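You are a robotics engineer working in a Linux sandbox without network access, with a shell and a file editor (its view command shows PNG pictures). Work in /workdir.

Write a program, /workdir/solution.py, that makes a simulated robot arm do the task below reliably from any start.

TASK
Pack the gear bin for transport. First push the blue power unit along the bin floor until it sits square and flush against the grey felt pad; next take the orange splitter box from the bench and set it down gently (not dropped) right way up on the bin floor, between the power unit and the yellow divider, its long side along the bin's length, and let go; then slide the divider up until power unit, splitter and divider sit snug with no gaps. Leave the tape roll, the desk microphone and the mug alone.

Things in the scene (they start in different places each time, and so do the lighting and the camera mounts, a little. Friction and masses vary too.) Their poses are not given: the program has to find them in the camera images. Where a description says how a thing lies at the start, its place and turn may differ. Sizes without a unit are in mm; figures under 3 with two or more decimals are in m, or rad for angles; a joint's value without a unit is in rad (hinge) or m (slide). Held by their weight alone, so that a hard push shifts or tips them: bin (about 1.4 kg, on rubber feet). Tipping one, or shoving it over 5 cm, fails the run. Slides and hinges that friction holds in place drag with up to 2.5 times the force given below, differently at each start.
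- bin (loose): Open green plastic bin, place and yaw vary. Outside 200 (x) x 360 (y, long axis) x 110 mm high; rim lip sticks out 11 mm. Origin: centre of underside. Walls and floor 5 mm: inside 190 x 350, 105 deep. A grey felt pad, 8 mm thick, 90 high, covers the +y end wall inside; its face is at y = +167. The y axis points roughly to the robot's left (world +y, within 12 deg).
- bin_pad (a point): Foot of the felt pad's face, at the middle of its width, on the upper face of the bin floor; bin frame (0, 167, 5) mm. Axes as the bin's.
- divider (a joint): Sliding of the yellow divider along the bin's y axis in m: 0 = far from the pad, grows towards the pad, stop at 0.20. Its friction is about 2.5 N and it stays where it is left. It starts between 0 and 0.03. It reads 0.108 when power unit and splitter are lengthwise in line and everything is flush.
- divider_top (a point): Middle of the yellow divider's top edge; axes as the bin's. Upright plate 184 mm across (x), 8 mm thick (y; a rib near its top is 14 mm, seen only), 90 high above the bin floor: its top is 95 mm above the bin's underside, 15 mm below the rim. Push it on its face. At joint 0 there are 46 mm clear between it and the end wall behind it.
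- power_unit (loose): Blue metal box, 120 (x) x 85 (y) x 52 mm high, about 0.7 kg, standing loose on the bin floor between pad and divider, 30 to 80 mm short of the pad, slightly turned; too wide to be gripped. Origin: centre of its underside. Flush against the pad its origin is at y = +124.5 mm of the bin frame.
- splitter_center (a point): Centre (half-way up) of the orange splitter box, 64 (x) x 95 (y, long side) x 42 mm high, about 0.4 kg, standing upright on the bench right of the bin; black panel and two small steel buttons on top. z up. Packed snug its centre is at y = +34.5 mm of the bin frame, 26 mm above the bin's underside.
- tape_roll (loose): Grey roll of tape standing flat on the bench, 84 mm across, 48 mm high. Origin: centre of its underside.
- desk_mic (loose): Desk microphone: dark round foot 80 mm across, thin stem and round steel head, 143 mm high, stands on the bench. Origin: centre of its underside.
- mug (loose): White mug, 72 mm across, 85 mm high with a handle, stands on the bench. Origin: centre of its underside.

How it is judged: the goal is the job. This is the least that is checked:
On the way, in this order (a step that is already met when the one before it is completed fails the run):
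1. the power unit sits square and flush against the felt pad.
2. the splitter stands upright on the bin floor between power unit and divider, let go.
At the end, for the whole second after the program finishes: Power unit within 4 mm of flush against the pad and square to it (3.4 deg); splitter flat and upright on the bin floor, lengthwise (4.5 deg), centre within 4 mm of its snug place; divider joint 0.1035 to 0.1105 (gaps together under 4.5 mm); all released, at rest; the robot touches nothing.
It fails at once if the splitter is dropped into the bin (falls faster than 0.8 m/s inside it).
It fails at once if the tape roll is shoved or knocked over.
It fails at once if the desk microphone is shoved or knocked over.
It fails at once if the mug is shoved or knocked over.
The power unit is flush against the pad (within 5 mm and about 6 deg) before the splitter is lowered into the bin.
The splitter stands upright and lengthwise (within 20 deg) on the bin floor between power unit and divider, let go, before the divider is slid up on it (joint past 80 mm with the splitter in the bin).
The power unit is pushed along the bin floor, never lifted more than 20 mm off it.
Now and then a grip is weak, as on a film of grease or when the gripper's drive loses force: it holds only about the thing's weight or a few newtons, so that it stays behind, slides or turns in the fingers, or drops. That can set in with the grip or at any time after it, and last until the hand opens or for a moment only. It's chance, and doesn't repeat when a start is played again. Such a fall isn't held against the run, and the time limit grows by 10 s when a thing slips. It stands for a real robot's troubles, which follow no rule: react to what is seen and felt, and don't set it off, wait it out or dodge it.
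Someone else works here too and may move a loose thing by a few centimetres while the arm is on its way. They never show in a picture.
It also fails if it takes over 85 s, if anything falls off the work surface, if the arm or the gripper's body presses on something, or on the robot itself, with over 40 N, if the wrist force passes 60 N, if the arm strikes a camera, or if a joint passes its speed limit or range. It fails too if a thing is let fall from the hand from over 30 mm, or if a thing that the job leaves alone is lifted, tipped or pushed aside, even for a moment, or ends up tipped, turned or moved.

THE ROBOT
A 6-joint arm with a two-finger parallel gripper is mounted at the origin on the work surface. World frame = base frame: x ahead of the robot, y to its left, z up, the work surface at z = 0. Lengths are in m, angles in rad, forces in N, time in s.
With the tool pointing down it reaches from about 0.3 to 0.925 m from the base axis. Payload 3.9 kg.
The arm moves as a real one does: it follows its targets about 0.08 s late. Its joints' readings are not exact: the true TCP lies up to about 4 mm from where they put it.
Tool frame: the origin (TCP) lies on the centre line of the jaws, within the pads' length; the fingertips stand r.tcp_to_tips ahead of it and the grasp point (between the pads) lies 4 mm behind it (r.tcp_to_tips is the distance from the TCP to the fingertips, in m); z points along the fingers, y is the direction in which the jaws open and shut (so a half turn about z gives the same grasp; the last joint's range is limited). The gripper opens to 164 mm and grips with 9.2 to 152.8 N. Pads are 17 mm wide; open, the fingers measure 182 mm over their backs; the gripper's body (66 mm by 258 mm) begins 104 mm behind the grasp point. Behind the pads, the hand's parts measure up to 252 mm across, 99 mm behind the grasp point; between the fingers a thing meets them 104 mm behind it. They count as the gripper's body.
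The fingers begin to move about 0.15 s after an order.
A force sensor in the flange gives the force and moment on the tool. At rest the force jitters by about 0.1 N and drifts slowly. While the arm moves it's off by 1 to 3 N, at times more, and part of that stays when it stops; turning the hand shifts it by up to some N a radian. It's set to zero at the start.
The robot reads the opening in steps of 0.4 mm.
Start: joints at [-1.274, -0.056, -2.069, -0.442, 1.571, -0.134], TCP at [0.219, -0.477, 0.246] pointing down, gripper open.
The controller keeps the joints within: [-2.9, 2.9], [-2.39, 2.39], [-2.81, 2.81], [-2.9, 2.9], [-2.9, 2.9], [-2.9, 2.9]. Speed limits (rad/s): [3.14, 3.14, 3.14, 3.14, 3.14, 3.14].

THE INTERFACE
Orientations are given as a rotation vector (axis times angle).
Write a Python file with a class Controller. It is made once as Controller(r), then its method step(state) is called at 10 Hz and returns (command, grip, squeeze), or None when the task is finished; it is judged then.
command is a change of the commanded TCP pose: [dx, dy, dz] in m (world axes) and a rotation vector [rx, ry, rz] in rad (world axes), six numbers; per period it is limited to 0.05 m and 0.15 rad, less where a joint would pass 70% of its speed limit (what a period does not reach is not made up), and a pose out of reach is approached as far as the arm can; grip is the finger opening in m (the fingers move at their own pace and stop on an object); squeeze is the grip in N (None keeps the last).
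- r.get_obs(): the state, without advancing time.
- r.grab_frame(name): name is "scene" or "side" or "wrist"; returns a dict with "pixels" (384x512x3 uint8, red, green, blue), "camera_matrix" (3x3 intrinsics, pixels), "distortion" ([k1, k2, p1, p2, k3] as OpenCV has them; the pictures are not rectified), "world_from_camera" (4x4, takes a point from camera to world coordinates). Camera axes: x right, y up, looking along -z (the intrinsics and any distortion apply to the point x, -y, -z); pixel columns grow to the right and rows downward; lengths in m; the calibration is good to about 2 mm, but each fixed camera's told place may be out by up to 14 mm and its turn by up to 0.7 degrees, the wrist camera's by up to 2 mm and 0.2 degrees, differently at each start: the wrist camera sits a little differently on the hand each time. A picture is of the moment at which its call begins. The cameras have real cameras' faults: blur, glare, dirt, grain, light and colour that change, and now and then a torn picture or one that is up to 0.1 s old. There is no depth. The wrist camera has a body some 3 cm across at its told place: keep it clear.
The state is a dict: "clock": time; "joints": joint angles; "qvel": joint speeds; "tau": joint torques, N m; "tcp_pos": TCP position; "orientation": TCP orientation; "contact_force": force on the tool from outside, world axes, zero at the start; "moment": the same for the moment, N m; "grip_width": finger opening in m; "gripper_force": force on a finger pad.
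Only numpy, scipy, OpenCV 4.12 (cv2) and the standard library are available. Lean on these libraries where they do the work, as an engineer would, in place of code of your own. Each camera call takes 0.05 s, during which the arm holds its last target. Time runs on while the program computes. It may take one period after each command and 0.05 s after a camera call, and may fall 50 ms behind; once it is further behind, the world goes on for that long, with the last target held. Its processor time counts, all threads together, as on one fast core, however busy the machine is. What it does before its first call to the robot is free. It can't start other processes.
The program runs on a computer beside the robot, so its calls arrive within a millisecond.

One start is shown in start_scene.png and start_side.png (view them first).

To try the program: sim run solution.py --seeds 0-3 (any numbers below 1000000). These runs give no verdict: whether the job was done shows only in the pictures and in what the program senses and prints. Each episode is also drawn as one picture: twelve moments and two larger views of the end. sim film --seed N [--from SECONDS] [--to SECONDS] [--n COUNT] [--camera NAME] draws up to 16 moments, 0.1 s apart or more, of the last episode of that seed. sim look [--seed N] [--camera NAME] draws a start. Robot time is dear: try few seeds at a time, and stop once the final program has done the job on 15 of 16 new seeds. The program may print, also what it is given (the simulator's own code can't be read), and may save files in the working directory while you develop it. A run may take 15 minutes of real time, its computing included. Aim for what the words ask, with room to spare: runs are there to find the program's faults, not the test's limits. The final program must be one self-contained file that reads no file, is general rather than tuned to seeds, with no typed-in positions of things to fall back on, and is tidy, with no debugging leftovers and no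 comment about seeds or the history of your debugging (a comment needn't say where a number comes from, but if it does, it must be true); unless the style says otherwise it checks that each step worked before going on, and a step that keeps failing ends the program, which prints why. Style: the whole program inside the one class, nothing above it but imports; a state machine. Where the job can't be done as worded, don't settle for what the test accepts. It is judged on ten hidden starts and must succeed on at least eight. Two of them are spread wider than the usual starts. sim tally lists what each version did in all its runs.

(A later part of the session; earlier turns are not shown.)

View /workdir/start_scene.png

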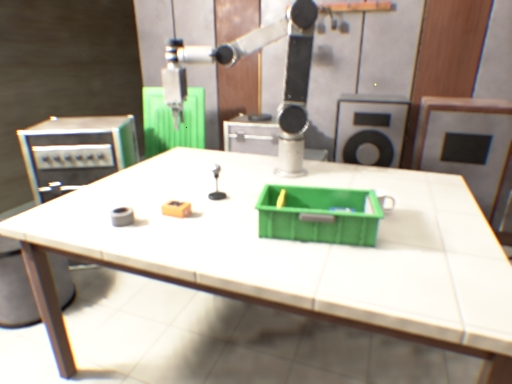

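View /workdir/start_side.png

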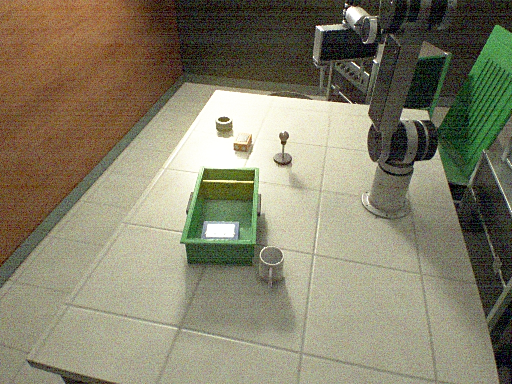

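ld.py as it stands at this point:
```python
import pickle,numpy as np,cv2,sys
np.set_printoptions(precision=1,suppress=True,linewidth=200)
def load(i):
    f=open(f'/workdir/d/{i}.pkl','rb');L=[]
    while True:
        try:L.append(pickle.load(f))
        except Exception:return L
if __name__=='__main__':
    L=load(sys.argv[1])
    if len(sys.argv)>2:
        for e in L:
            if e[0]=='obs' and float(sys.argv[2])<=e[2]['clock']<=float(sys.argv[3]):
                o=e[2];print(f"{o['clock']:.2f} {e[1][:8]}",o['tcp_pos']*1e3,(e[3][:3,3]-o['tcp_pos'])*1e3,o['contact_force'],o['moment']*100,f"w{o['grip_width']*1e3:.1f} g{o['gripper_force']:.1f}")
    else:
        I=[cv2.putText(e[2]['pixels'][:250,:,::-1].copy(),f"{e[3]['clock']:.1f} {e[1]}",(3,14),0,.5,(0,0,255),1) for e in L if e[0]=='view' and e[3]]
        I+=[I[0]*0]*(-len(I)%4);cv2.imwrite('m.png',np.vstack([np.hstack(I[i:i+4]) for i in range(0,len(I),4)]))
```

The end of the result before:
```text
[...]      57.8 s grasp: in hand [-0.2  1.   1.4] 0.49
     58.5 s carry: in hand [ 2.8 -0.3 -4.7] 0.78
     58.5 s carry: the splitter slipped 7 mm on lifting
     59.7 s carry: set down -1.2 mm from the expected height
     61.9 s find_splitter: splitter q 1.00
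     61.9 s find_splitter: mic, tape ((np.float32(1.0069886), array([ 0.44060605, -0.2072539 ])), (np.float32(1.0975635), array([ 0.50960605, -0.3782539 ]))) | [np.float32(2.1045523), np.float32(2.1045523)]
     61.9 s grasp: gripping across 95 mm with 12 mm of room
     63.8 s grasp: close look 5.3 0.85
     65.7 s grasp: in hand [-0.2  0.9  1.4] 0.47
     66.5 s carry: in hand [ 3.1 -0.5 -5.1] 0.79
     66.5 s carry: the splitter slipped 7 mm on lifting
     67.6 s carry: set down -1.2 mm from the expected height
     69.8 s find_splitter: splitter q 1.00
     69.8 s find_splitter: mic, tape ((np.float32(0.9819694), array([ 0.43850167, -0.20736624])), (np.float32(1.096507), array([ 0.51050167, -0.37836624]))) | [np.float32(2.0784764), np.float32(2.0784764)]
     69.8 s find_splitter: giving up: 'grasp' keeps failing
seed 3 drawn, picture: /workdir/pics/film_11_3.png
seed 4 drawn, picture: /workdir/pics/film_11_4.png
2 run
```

```bash
cd /workdir; python3 ld.py r8171042896; cp m.png m3.png;  python3 ld.py r8171042896 5 9.5; python3 ld.py r8171042896 20.5 25;python3 ld.py r8171042896 57.5 61.5; python3 ld.py r8171043686 7 9.5; python3 - <<'E'
from ld import *
L=[e for e in load('r8171043686') if e[0]=='view' and e[3]]
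cv2.imwrite('m2.png',cv2.resize(np.vstack([np.hstack([e[2]['pixels'][:250,:,::-1] for e in L[i:i+2]]) for i in(1,3,5,7)]),None,fx=1.7,fy=1.7))
E
```

View /workdir/m3.png

View /workdir/m2.png

```text
5.05 push_uni [572.8 212.1 125.2] [ -0.7   0.3 -16.4] [-1.2 -2.1  0.2] [ 0.3 -2.5  0.6] w71.8 g0.0
5.15 push_uni [572.  211.9 104.2] [  0.1   0.5 -12.4] [-2.2 -1.9 -1.6] [-0.8  3.7  1.6] w71.8 g0.0
5.25 push_uni [571.7 211.8  88.7] [ 0.4  0.6 -8.1] [-2.1 -2.4 -1.2] [-0.8  4.   2.1] w71.8 g0.0
5.35 push_uni [571.7 211.8  79.1] [ 0.4  0.6 -4.1] [-1.8 -1.8 -1.6] [-0.7  3.3  1.7] w71.8 g0.0
5.45 push_uni [572.2 211.9  73.7] [-0.1  0.5 -4.6] [-1.3 -1.9  0.2] [ 0.3 -0.6  1.1] w71.8 g0.0
5.55 push_uni [572.4 212.   68.1] [-0.3  0.4 -4.8] [-1.4 -1.9 -0.8] [-0.   1.2  1.4] w71.8 g0.0
5.65 push_uni [572.3 212.   62.2] [-0.3  0.4 -4.8] [-1.5 -1.5 -0.2] [0.1 1.6 1.2] w71.8 g0.0
5.75 push_uni [572.3 212.   56.2] [-0.2  0.4 -4.7] [-1.6 -1.5  0.1] [-0.1  1.5  0.5] w71.8 g0.0
5.85 push_uni [572.3 212.   50.3] [-0.2  0.4 -4.7] [-2.2 -1.8 -0.6] [-0.5  1.6  1. ] w71.8 g0.0
5.95 push_uni [572.3 212.   44.4] [-0.2  0.4 -4.6] [-1.7 -1.8 -0.6] [-1.3  1.3  1.3] w71.8 g0.0
6.05 push_uni [572.3 212.   38.5] [-0.2  0.4 -4.6] [-2.3 -1.5  0.1] [0.9 1.6 1.3] w71.8 g0.0
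6.15 push_uni [572.3 212.   32.6] [-0.2  0.4 -4.6] [-2.2 -1.7 -0.2] [-0.   1.4  1.4] w71.8 g0.0
6.25 push_uni [571.8 211.9  28.5] [ 0.3  0.5 -0.5] [-2.6 -1.9 -1. ] [-0.1  5.   1.3] w71.8 g0.0
6.35 push_uni [571.7 212.5  28.1] [ 0.3  3.2 -0.1] [-2.4 -2.  -0.9] [-7.4  5.   2.2] w71.8 g0.0
6.45 push_uni [571.8 216.6  28.3] [-0.1  5.6 -0.3] [-2.  -2.6 -0.2] [-5.9  0.6  1.5] w71.8 g0.0
6.55 push_uni [571.7 223.3  28.5] [-0.2  5.5 -0.5] [-2.4 -1.7 -0.6] [0.3 0.9 2.5] w71.8 g0.0
6.65 push_uni [571.5 230.1  28.6] [-0.2  5.2 -0.6] [-2.  -1.2 -0.5] [0.6 1.3 1.7] w71.8 g0.0
6.75 push_uni [571.4 236.6  28.6] [-0.4  5.2 -0.6] [-0.7 -3.  -0.6] [-40.3 -18.6  -6.1] w71.8 g0.8
6.85 push_uni [571.1 243.2  28.6] [-0.3  5.2 -0.6] [-3.5 -6.5 -0.3] [-90.8  28.6  10.5] w71.8 g1.1
6.95 push_uni [570.9 249.8  28.6] [-0.3  5.2 -0.6] [-2.3 -4.1 -0.7] [-62.2  -1.4   2.3] w71.8 g1.1
7.05 push_uni [570.6 256.4  28.6] [-0.3  5.1 -0.6] [-1.6 -4.4 -0.2] [-61.   -2.6   2.8] w71.8 g1.1
7.15 push_uni [570.4 262.9  28.6] [-0.3  5.1 -0.6] [-1.3 -4.  -1.2] [-60.8  -2.1   2.9] w71.8 g1.1
7.25 push_uni [570.1 269.5  28.6] [-0.3  5.  -0.6] [-1.7 -4.4 -0.4] [-60.6  -1.2   1.9] w71.8 g1.1
7.35 push_uni [569.9 276.1  28.6] [-0.3  5.  -0.6] [-2.3 -4.1 -0.7] [-59.8  -3.9   2.5] w71.8 g1.1
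7.45 push_uni [569.6 281.8  28.6] [-0.1  2.6 -0.6] [-2.6 -3.  -0.9] [-44.2  -4.7   3. ] w71.8 g0.9
7.55 push_uni [569.5 284.1  28.6] [ 0.   0.3 -0.6] [-1.8 -3.5 -1.3] [-47.4  -5.7   2. ] w71.8 g0.9
7.65 push_uni [569.5 284.5  28.6] [-0.1  1.  -0.6] [-2.  -4.6 -0.5] [-61.9  -0.6   4.2] w71.8 g1.1
7.75 push_uni [569.5 285.5  28.6] [-0.1  1.2 -0.6] [-1.9 -4.  -1. ] [-57.3  -5.8   2.4] w71.8 g1.0
7.85 push_uni [569.5 286.6  28.6] [-0.1  1.2 -0.6] [-1.9 -4.2 -1. ] [-56.3  -7.    2.3] w71.8 g1.0
7.95 push_uni [569.4 287.8  28.6] [-0.1  1.2 -0.6] [-1.9 -3.9 -0.9] [-55.9  -8.3   1.6] w71.8 g1.0
8.05 push_uni [569.4 288.9  28.6] [-0.1  1.1 -0.6] [-1.8 -4.1 -0.9] [-54.9  -7.6   2.1] w71.8 g1.0
8.15 push_uni [569.3 290.1  28.6] [-0.1  1.1 -0.6] [-2.1 -4.1 -1.3] [-55.7  -6.9   3.1] w71.8 g1.0
8.25 push_uni [569.3 291.2  28.6] [-0.1  1.1 -0.6] [-2.1 -3.9 -1.6] [-54.7  -6.6   1.8] w71.8 g1.0
8.35 push_uni [569.2 292.4  28.6] [-0.1  1.1 -0.6] [-1.8 -4.2 -1.3] [-54.4  -7.8   2. ] w71.8 g1.0
8.45 push_uni [569.2 293.5  28.6] [-0.1  1.1 -0.6] [-2.  -4.8 -1.5] [-93.8 -16.2  11.4] w71.8 g2.0
8.55 push_uni [569.4 293.6  28.6] [-0.4  2.2 -0.6] [ -5.8 -11.6   4.8] [-233.6  121.6   44.8] w72.2 g4.6
8.65 push_uni [569.5 293.7  28.6] [-0.5  3.3 -0.6] [ -8.  -15.5   9.4] [-329.6  197.9   64.5] w72.2 g6.6
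8.75 push_uni [569.7 294.3  28.6] [-0.7  2.6 -0.6] [ -4.6 -12.9   4.5] [-276.1   88.4   48.8] w72.2 g5.7
8.85 push_uni [569.7 294.3  28.6] [-0.6 -1.3 -0.6] [-3.2 -5.4  2.8] [-93.5  44.8  19.7] w72.2 g2.0
8.95 push_uni [569.4 292.6  28.4] [-0.1 -3.7 -0.4] [-1.9 -1.2 -0.7] [2.8 1.2 0.9] w71.8 g0.0
9.05 inspect [568.9 289.6  31.8] [ 0.4 -0.7  7.6] [-1.2 -1.1 -2.5] [-2.6 -9.1  1.5] w71.8 g0.0
9.15 inspect [567.8 288.8  45.7] [ 1.5  0.2 16.6] [-2.1 -2.3 -3.5] [-3.2  7.   2.4] w71.8 g0.0
9.25 inspect [568.  288.8  71.8] [ 1.3  0.1 24.7] [-2.4 -1.6 -2.6] [0.  0.9 1.4] w71.8 g0.0
9.35 inspect [568.9 289.2 106.2] [ 0.4 -0.2 24.6] [-2.3 -1.6 -0.7] [ 0.5 -2.3  1.3] w71.8 g0.0
9.45 inspect [569.7 289.4 137.7] [-0.4 -0.5 15.8] [-2.6 -2.3  2.2] [ 0.4 -3.   1.6] w71.8 g0.0
20.73 grasp [ 490.2 -279.3   96.5] [-2.6  0.4 -4.5] [-1.9  0.2  0.9] [ 1.8 -5.5 -1. ] w122.9 g0.0
20.82 grasp [ 488.4 -278.8   90.9] [-0.8 -0.1 -5.1] [-2.2  0.  -0.8] [ 2.4  5.8 -0.1] w122.9 g0.0
20.93 grasp [ 488.3 -279.    82.5] [-0.8  0.1 -9.3] [-0.1 -0.4  1.2] [-0.8 -0.9 -0.3] w122.9 g0.0
21.02 grasp [ 487.7 -278.7   72. ] [-0.1 -0.2 -5. ] [-2.1  0.4 -1.7] [2.9 3.2 0.2] w122.9 g0.0
21.12 grasp [ 487.8 -278.9   65.6] [-0.2 -0.  -4.3] [-1.6  0.2 -0.5] [ 1.1  1.7 -0.2] w122.9 g0.0
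21.23 grasp [ 487.9 -279.1   60.2] [-0.3  0.2 -4.5] [-1.7  0.   0.1] [ 0.1  0.9 -0.3] w122.9 g0.0
21.32 grasp [ 487.9 -279.2   54.6] [-0.3  0.3 -4.5] [-1.4  0.3 -0.6] [ 1.1  1.3 -0.6] w122.9 g0.0
21.43 grasp [ 487.8 -279.3   49. ] [-0.2  0.4 -4.5] [-1.5 -0.2 -0.3] [ 0.1  1.4 -0.3] w122.9 g0.0
21.52 grasp [ 487.8 -279.3   43.4] [-0.2  0.4 -4.5] [-1.4 -0.4 -0.4] [ 0.6  1.1 -0.7] w122.9 g0.0
21.62 grasp [ 487.8 -279.3   37.7] [-0.2  0.4 -4.5] [-1.7 -0.2 -0.1] [ 0.7  2.  -0.6] w122.9 g0.0
21.73 grasp [ 487.8 -279.3   32.1] [-0.2  0.4 -4.5] [-1.  -0.1  0.7] [ 1.1 -0.4  0.4] w122.9 g0.0
21.82 grasp [ 487.8 -279.3   26.4] [-0.2  0.4 -4.4] [-1.6 -0.3  0.1] [ 1.   0.5 -0.3] w122.9 g0.0
21.93 grasp [ 487.4 -279.1   22.5] [ 0.1  0.2 -0.5] [-1.8  0.1 -1.4] [1.9 3.8 0. ] w122.9 g0.0
22.02 grasp [ 487.6 -279.2   22.4] [-0.   0.3 -0.4] [-1.7 -0.1 -0.5] [ 0.2  1.6 -0.3] w119.7 g0.0
22.12 grasp [ 487.6 -279.2   22.4] [-0.   0.3 -0.4] [-1.5 -0.1 -0.5] [ 1.2  2.6 -0.7] w106.9 g0.0
22.23 grasp [ 487.6 -279.2   22.4] [-0.   0.3 -0.4] [-1.3 -0.3 -0.8] [-13.5 -10.7   3. ] w94.6 g69.9
22.32 grasp [ 487.6 -279.2   22.4] [-0.   0.3 -0.4] [-1.1 -0.2 -0.9] [-13.3  -8.1   0.3] w94.6 g69.9
22.57 carry [ 487.4 -279.1   22.8] [0.2 0.1 1.4] [-1.6 -0.  -3.7] [2.4 2.5 0.2] w94.6 g69.9
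22.68 carry [ 486.8 -278.6   25.2] [ 0.8 -0.3  3.5] [-2.3 -0.4 -4.1] [ 3.1  6.2 -0. ] w94.6 g69.9
22.77 carry [ 486.9 -278.7   30.5] [ 0.7 -0.2  4.8] [-1.2  0.7 -4.5] [2.1 3.8 0.4] w94.6 g69.9
22.88 carry [ 487.5 -279.1   37. ] [0.1 0.2 2.8] [-1.2 -0.4 -3.4] [-1.7  0.2 -0.4] w94.6 g69.9
22.98 carry [ 487.7 -279.3   41.1] [-0.1  0.4  0.9] [-1.  -0.1 -2.9] [-0.5  1.  -0.4] w94.6 g69.9
23.07 carry [ 487.7 -279.3   42.6] [-0.1  0.4 -0.6] [-0.9  0.  -3.3] [-0.9  1.2 -0.1] w94.6 g69.9
23.32 carry [ 487.9 -279.4   41.9] [-0.3  0.5 -3.4] [-0.9 -0.4 -3. ] [1.4 4.4 0.1] w94.6 g69.9
23.43 carry [ 488.6 -280.    39.2] [-1.   1.1 -4.2] [-1.  -0.4 -3.7] [-3.1 -0.3  0.1] w94.6 g69.9
23.52 carry [ 488.3 -279.7   35.2] [-0.7  0.8 -3.7] [-1.5  0.4 -3.7] [0.9 3.4 0. ] w94.6 g69.9
23.62 carry [ 488.  -279.5   31.3] [-0.5  0.6 -3.3] [-0.8  0.2 -3.4] [ 0.8  2.  -0.2] w94.6 g69.9
23.73 carry [ 487.8 -279.3   28.4] [-0.2  0.4 -1.6] [-1.6  0.4 -3.6] [2.6 2.7 0.6] w94.6 g69.9
23.82 carry [ 487.8 -279.4   27.1] [-0.2  0.5 -1.5] [-1.7  0.2 -2.7] [ 0.7  2.3 -0.3] w94.6 g69.9
23.93 carry [ 487.8 -279.4   25.9] [-0.2  0.5 -1.5] [-2.   0.5 -2.7] [0.7 2.2 0.4] w94.6 g69.9
24.02 carry [ 487.8 -279.4   24.7] [-0.2  0.5 -1.5] [-1.3  0.5 -2.7] [0.1 2.9 0.4] w94.6 g69.9
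24.12 carry [ 487.7 -279.4   23.5] [-0.2  0.4 -1.5] [-1.5  0.4 -3.2] [0.7 2.  0.4] w94.6 g69.9
24.23 carry [ 487.8 -279.4   22.4] [-0.3  0.5 -1.6] [-4.5  1.9  5.8] [86.5 62.1  5.4] w94.6 g69.9
24.32 carry [ 488.5 -279.8   22.4] [-0.9  0.9 -1.6] [-4.6  3.3 11.5] [149.3  91.1  10. ] w94.6 g69.8
24.43 carry [ 488.3 -279.8   22.2] [-0.7  0.9 -1.4] [-2.1  0.4 -0.4] [2.7 3.  0.3] w97.8 g0.0
24.52 carry [ 488.2 -279.7   21.9] [-0.6  0.8 -1.1] [-1.7  0.1 -0.4] [1.9 2.2 0.1] w107.3 g0.0
24.62 carry [ 488.1 -279.6   21.8] [-0.5  0.7 -1. ] [-1.6  0.  -0.4] [0.7 1.1 0.1] w108.9 g0.0
24.73 carry [ 487.9 -279.5   21.6] [-0.3  0.6 -0.8] [-2.   0.1 -0.5] [1.6 2.4 0.2] w108.9 g0.0
24.82 find_spl [ 486.4 -278.4   24.1] [ 1.1 -0.5  8.7] [-1.9  1.  -4. ] [7.2 8.3 0.4] w108.9 g0.0
24.93 find_spl [ 485.9 -278.    38.7] [ 1.7 -0.9 18.1] [-1.2  0.1 -3. ] [ 2.3  3.  -0.4] w112.1 g0.0
57.57 carry [563.8 112.8 188.7] [ 4.1 20.5 -0.7] [-1. -0. -4.] [ 0.2  0.4 -0.3] w94.6 g69.7
57.67 carry [569.1 141.4 188.7] [ 4.1 20.5 -0.7] [-1.7 -1.5 -4.3] [ 0.2 -0.7 -0.3] w94.6 g69.7
57.77 carry [574.4 170.  188.7] [ 4.1 20.6 -0.7] [-2.1  0.1 -3. ] [1.3 0.9 0.4] w94.6 g69.7
57.87 carry [579.2 196.3 188.7] [ 3.4 15.8 -0.7] [-1.7  0.4 -3.8] [14.6 -0.6 -0.4] w94.6 g69.7
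57.97 carry [582.6 215.8 188.6] [ 2.6 10.6 -0.6] [-0.9  1.3 -3.3] [16.1 -0.3 -0.6] w94.6 g69.7
58.07 carry [585.  228.1 188.6] [ 1.6  5.5 -0.6] [-1.4  0.3 -3.9] [17.5 -0.5 -0.5] w94.6 g69.7
58.17 place [586.1 233.1 188.6] [ 0.4  0.5 -0.6] [-1.9  1.5 -3.2] [18.6 -0.5 -0.4] w94.6 g69.7
58.27 place [586.4 233.  188.6] [ 0.1  0.5 -0.6] [-1.7 -0.1 -3. ] [1.  1.3 0.3] w94.6 g69.7
58.52 place [587.  233.2 187.7] [-0.8 -0.2 -4.7] [-0.9  0.2 -2.1] [ 4.6 -3.4 -0.4] w94.6 g69.7
58.62 place [586.9 233.2 182.5] [-0.7 -0.1 -5.8] [-1.5 -0.7 -3.1] [ 1.6  1.7 -0.5] w94.6 g69.7
58.72 place [586.9 233.2 173.9] [-0.7 -0.1 -9.7] [-1.9 -0.3 -2. ] [ 2.6 -1.4 -0.7] w94.6 g69.7
58.82 place [587.  233.2 159.4] [ -0.8  -0.1 -14.1] [-1.   1.3 -2.6] [ 3.6 -2.6 -0.1] w94.6 g69.7
58.92 place [587.2 233.2 138.7] [ -0.9  -0.2 -18.5] [-1.4 -0.3 -1.9] [ 3.2 -3.7 -0.1] w94.6 g69.7
59.02 place [586.8 233.1 113.5] [ -0.6  -0.1 -18.4] [-0.4 -0.1 -3.4] [ 2.5 -0.8 -1.1] w94.6 g69.7
59.12 place [586.2 233.   89.9] [  0.1   0.1 -13.7] [-1.6  0.2 -5.3] [ 2.4  4.4 -0.2] w94.6 g69.7
59.22 place [585.9 232.9  72.7] [ 0.3  0.2 -9. ] [-2.  -0.9 -4.3] [1.1 4.3 0.3] w94.6 g69.7
59.32 place [585.8 232.9  62. ] [ 0.4  0.2 -4.6] [-1.4 -0.4 -5. ] [ 1.5  4.5 -0.3] w94.6 g69.7
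59.42 place [586.2 232.9  56.7] [ 0.   0.1 -3.3] [-1.6 -0.1 -3.3] [ 1.8  1.  -0.1] w94.6 g69.7
59.52 place [586.6 232.9  53. ] [-0.3  0.1 -3.6] [-1.4 -0.5 -2.9] [ 1.9 -0.3 -0.4] w94.6 g69.7
59.62 place [586.6 232.8  49.1] [-0.3  0.2 -3.7] [-1.4  0.3 -2.7] [2.3 0.8 0.2] w94.6 g69.7
59.72 place [586.5 232.8  45. ] [-0.3  0.3 -3.6] [-1.7  0.7 -2.6] [ 2.7  1.2 -0.2] w94.6 g69.7
59.82 place [586.5 232.7  40.9] [-0.2  0.3 -3.5] [-1.3 -0.2 -3.4] [ 1.4  2.  -0.3] w94.6 g69.7
59.92 place [586.4 232.7  36.8] [-0.2  0.4 -3.4] [-1.3  0.2 -2.8] [ 1.7  1.4 -0.9] w94.6 g69.7
60.02 place [586.2 232.6  33.6] [ 0.   0.5 -1.3] [-1.7 -0.2 -3.6] [ 1.   3.9 -0.6] w94.6 g69.7
60.12 place [586.4 232.6  32.5] [-0.1  0.4 -1.3] [-1.1  0.  -3.1] [ 2.7  0.5 -0.3] w94.6 g69.7
60.22 place [586.5 232.6  31.6] [-0.2  0.4 -1.4] [-1.3  0.1 -3.2] [ 2.  1. -0.] w94.6 g69.7
60.32 place [586.4 232.6  30.5] [-0.2  0.4 -1.4] [-1.2  0.2 -3.9] [ 1.9  1.8 -0.5] w94.6 g69.7
60.42 place [586.4 232.6  29.4] [-0.2  0.4 -1.4] [-1.7 -0.3 -3.5] [ 1.4  2.4 -0.2] w94.6 g69.7
60.52 place [586.4 232.6  28.2] [-0.2  0.4 -1.4] [-1.6 -0.  -3.2] [ 2.4  1.2 -0.3] w94.6 g69.7
60.62 place [587.1 232.8  27.9] [-0.8  0.2 -2.1] [-4.6 -1.7  8.3] [12.3 91.4 12.8] w94.6 g69.7
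60.72 place [587.6 233.   27.9] [-1.3  0.1 -2.1] [-5.4 -1.7 11.4] [ 19.8 113.6  15.2] w94.6 g69.7
60.82 place [587.4 232.9  27.5] [-1.1  0.2 -1.7] [-1.7 -0.1 -0.4] [2.3 2.8 0. ] w97.8 g0.0
60.92 place [587.  232.8  27. ] [-0.8  0.2 -1.2] [-1.5 -0.2 -0.2] [1.2 0.8 0.2] w107.3 g0.0
61.02 place [586.8 232.7  26.7] [-0.5  0.3 -0.9] [-1.5 -0.1 -0.1] [ 2.6  0.8 -0. ] w108.9 g0.0
61.12 place [586.6 232.7  26.5] [-0.4  0.4 -0.8] [-1.5  0.  -0.1] [ 2.   1.1 -0. ] w108.9 g0.0
61.22 inspect [584.9 232.2  28.7] [1.4 0.8 8.7] [-1.9 -0.3 -3.3] [2.1 8.6 0.1] w108.9 g0.0
61.32 inspect [584.2 232.   42.8] [ 2.1  1.  17.8] [-1.7 -1.3 -2.7] [ 0.3  3.1 -0.7] w108.9 g0.0
61.42 inspect [584.6 232.1  69.4] [ 1.7  0.9 26. ] [-0.5 -0.8 -2. ] [ 2.4 -0.4 -0.5] w108.9 g0.0
7.06 push_uni [616.5 124.9  28.6] [ 0.6  5.1 -0.6] [ 6.  -0.1  0.5] [-36.7 -12.3   8.8] w71.8 g0.8
7.16 push_uni [617.6 131.6  28.6] [ 0.6  5.1 -0.6] [ 6.1 -0.  -0.4] [-34.5 -13.4   8.3] w71.8 g0.8
7.26 push_uni [618.5 137.4  28.6] [ 0.3  2.6 -0.6] [6.1 1.2 0.1] [-23.7 -17.3   8.1] w71.8 g0.7
7.36 push_uni [618.8 139.8  28.6] [-0.   0.3 -0.6] [ 6.4  1.3 -0.3] [-24.  -18.4   9.1] w71.8 g0.7
7.46 push_uni [618.9 140.2  28.6] [ 0.   1.  -0.6] [ 6.   0.5 -0.1] [-36.4 -11.6   9.5] w71.8 g0.8
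7.56 push_uni [619.1 141.2  28.6] [ 0.   1.2 -0.6] [ 5.9  0.7 -0.4] [-34.1 -15.2   8.2] w71.8 g0.8
7.66 push_uni [619.3 142.3  28.6] [ 0.   1.2 -0.6] [ 6.   0.7 -0.7] [-33.1 -17.3   8.3] w71.8 g0.7
7.76 push_uni [619.5 143.4  28.6] [ 0.   1.1 -0.6] [ 6.5  0.4 -1.2] [-32.6 -17.1   8.2] w71.8 g0.7
7.86 push_uni [619.7 144.6  28.6] [ 0.   1.1 -0.6] [ 6.6  0.7 -0.9] [-32.  -19.3   8.8] w71.8 g0.7
7.96 push_uni [619.9 145.8  28.6] [ 0.   1.1 -0.6] [ 6.   1.2 -0.9] [-30.9 -17.3   9. ] w71.8 g0.7
8.06 push_uni [620.1 146.9  28.6] [ 0.   1.1 -0.6] [ 6.4  0.8 -1.1] [-30.4 -17.3   8.7] w71.8 g0.7
8.16 push_uni [620.2 148.   28.6] [ 0.   1.1 -0.6] [ 6.4  0.6 -1.1] [-29.7 -16.8   8.7] w71.8 g0.7
8.26 push_uni [620.4 149.1  28.6] [ 0.   1.1 -0.6] [ 6.3  1.4 -0.6] [-32.4 -11.6   8.9] w71.8 g0.9
8.36 push_uni [620.5 149.1  28.5] [ 0.1  2.2 -0.5] [-0.  -5.1  5.9] [-177.4  152.9   17.5] w71.8 g4.3
8.46 push_uni [620.8 149.5  28.6] [ 0.   3.  -0.6] [ 2.4 -6.4  3.2] [-198.4   87.6   18. ] w71.8 g4.6
8.56 push_uni [621.1 150.4  28.6] [-0.1  3.2 -0.6] [ 4.  -6.7  2. ] [-196.8   60.6   14. ] w71.8 g4.5
8.66 push_uni [621.4 151.5  28.6] [-0.2  3.2 -0.6] [ 4.8 -7.3  2.1] [-198.3   53.    12.7] w71.8 g4.4
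8.76 push_uni [621.6 152.6  28.6] [-0.2  3.2 -0.6] [ 4.6 -7.1  1.7] [-197.6   50.8   11. ] w71.8 g4.4
8.86 push_uni [621.7 153.4  28.6] [-0.3  2.5 -0.6] [ 4.7 -7.2  1.6] [-191.2   45.3    8.6] w71.8 g4.3
8.96 push_uni [621.7 153.4  28.5] [-1.  -1.5 -0.5] [6.5 0.2 1.2] [-23.  -20.8   6.5] w71.8 g0.7
9.06 push_uni [621.  151.4  28.3] [-0.9 -3.4 -0.3] [6.1 2.  0.1] [  9.5 -20.    7.5] w71.8 g0.0
9.16 inspect [619.9 148.6  31.8] [ 0.2 -0.6  7.6] [ 6.8  1.9 -0.6] [  4.3 -29.    8. ] w71.8 g0.0
9.26 inspect [618.7 148.   45.7] [ 1.4 -0.  16.6] [ 6.   1.3 -2.8] [  7.6 -13.6   6.7] w71.8 g0.0
9.36 inspect [618.9 148.   71.8] [ 1.2 -0.1 24.7] [ 6.6  2.  -1.7] [  8.8 -18.5   7.5] w71.8 g0.0
9.46 inspect [619.9 148.1 106.2] [ 0.2 -0.2 24.5] [6.8 1.7 0.5] [  7.3 -24.8   7.2] w71.8 g0.0
```

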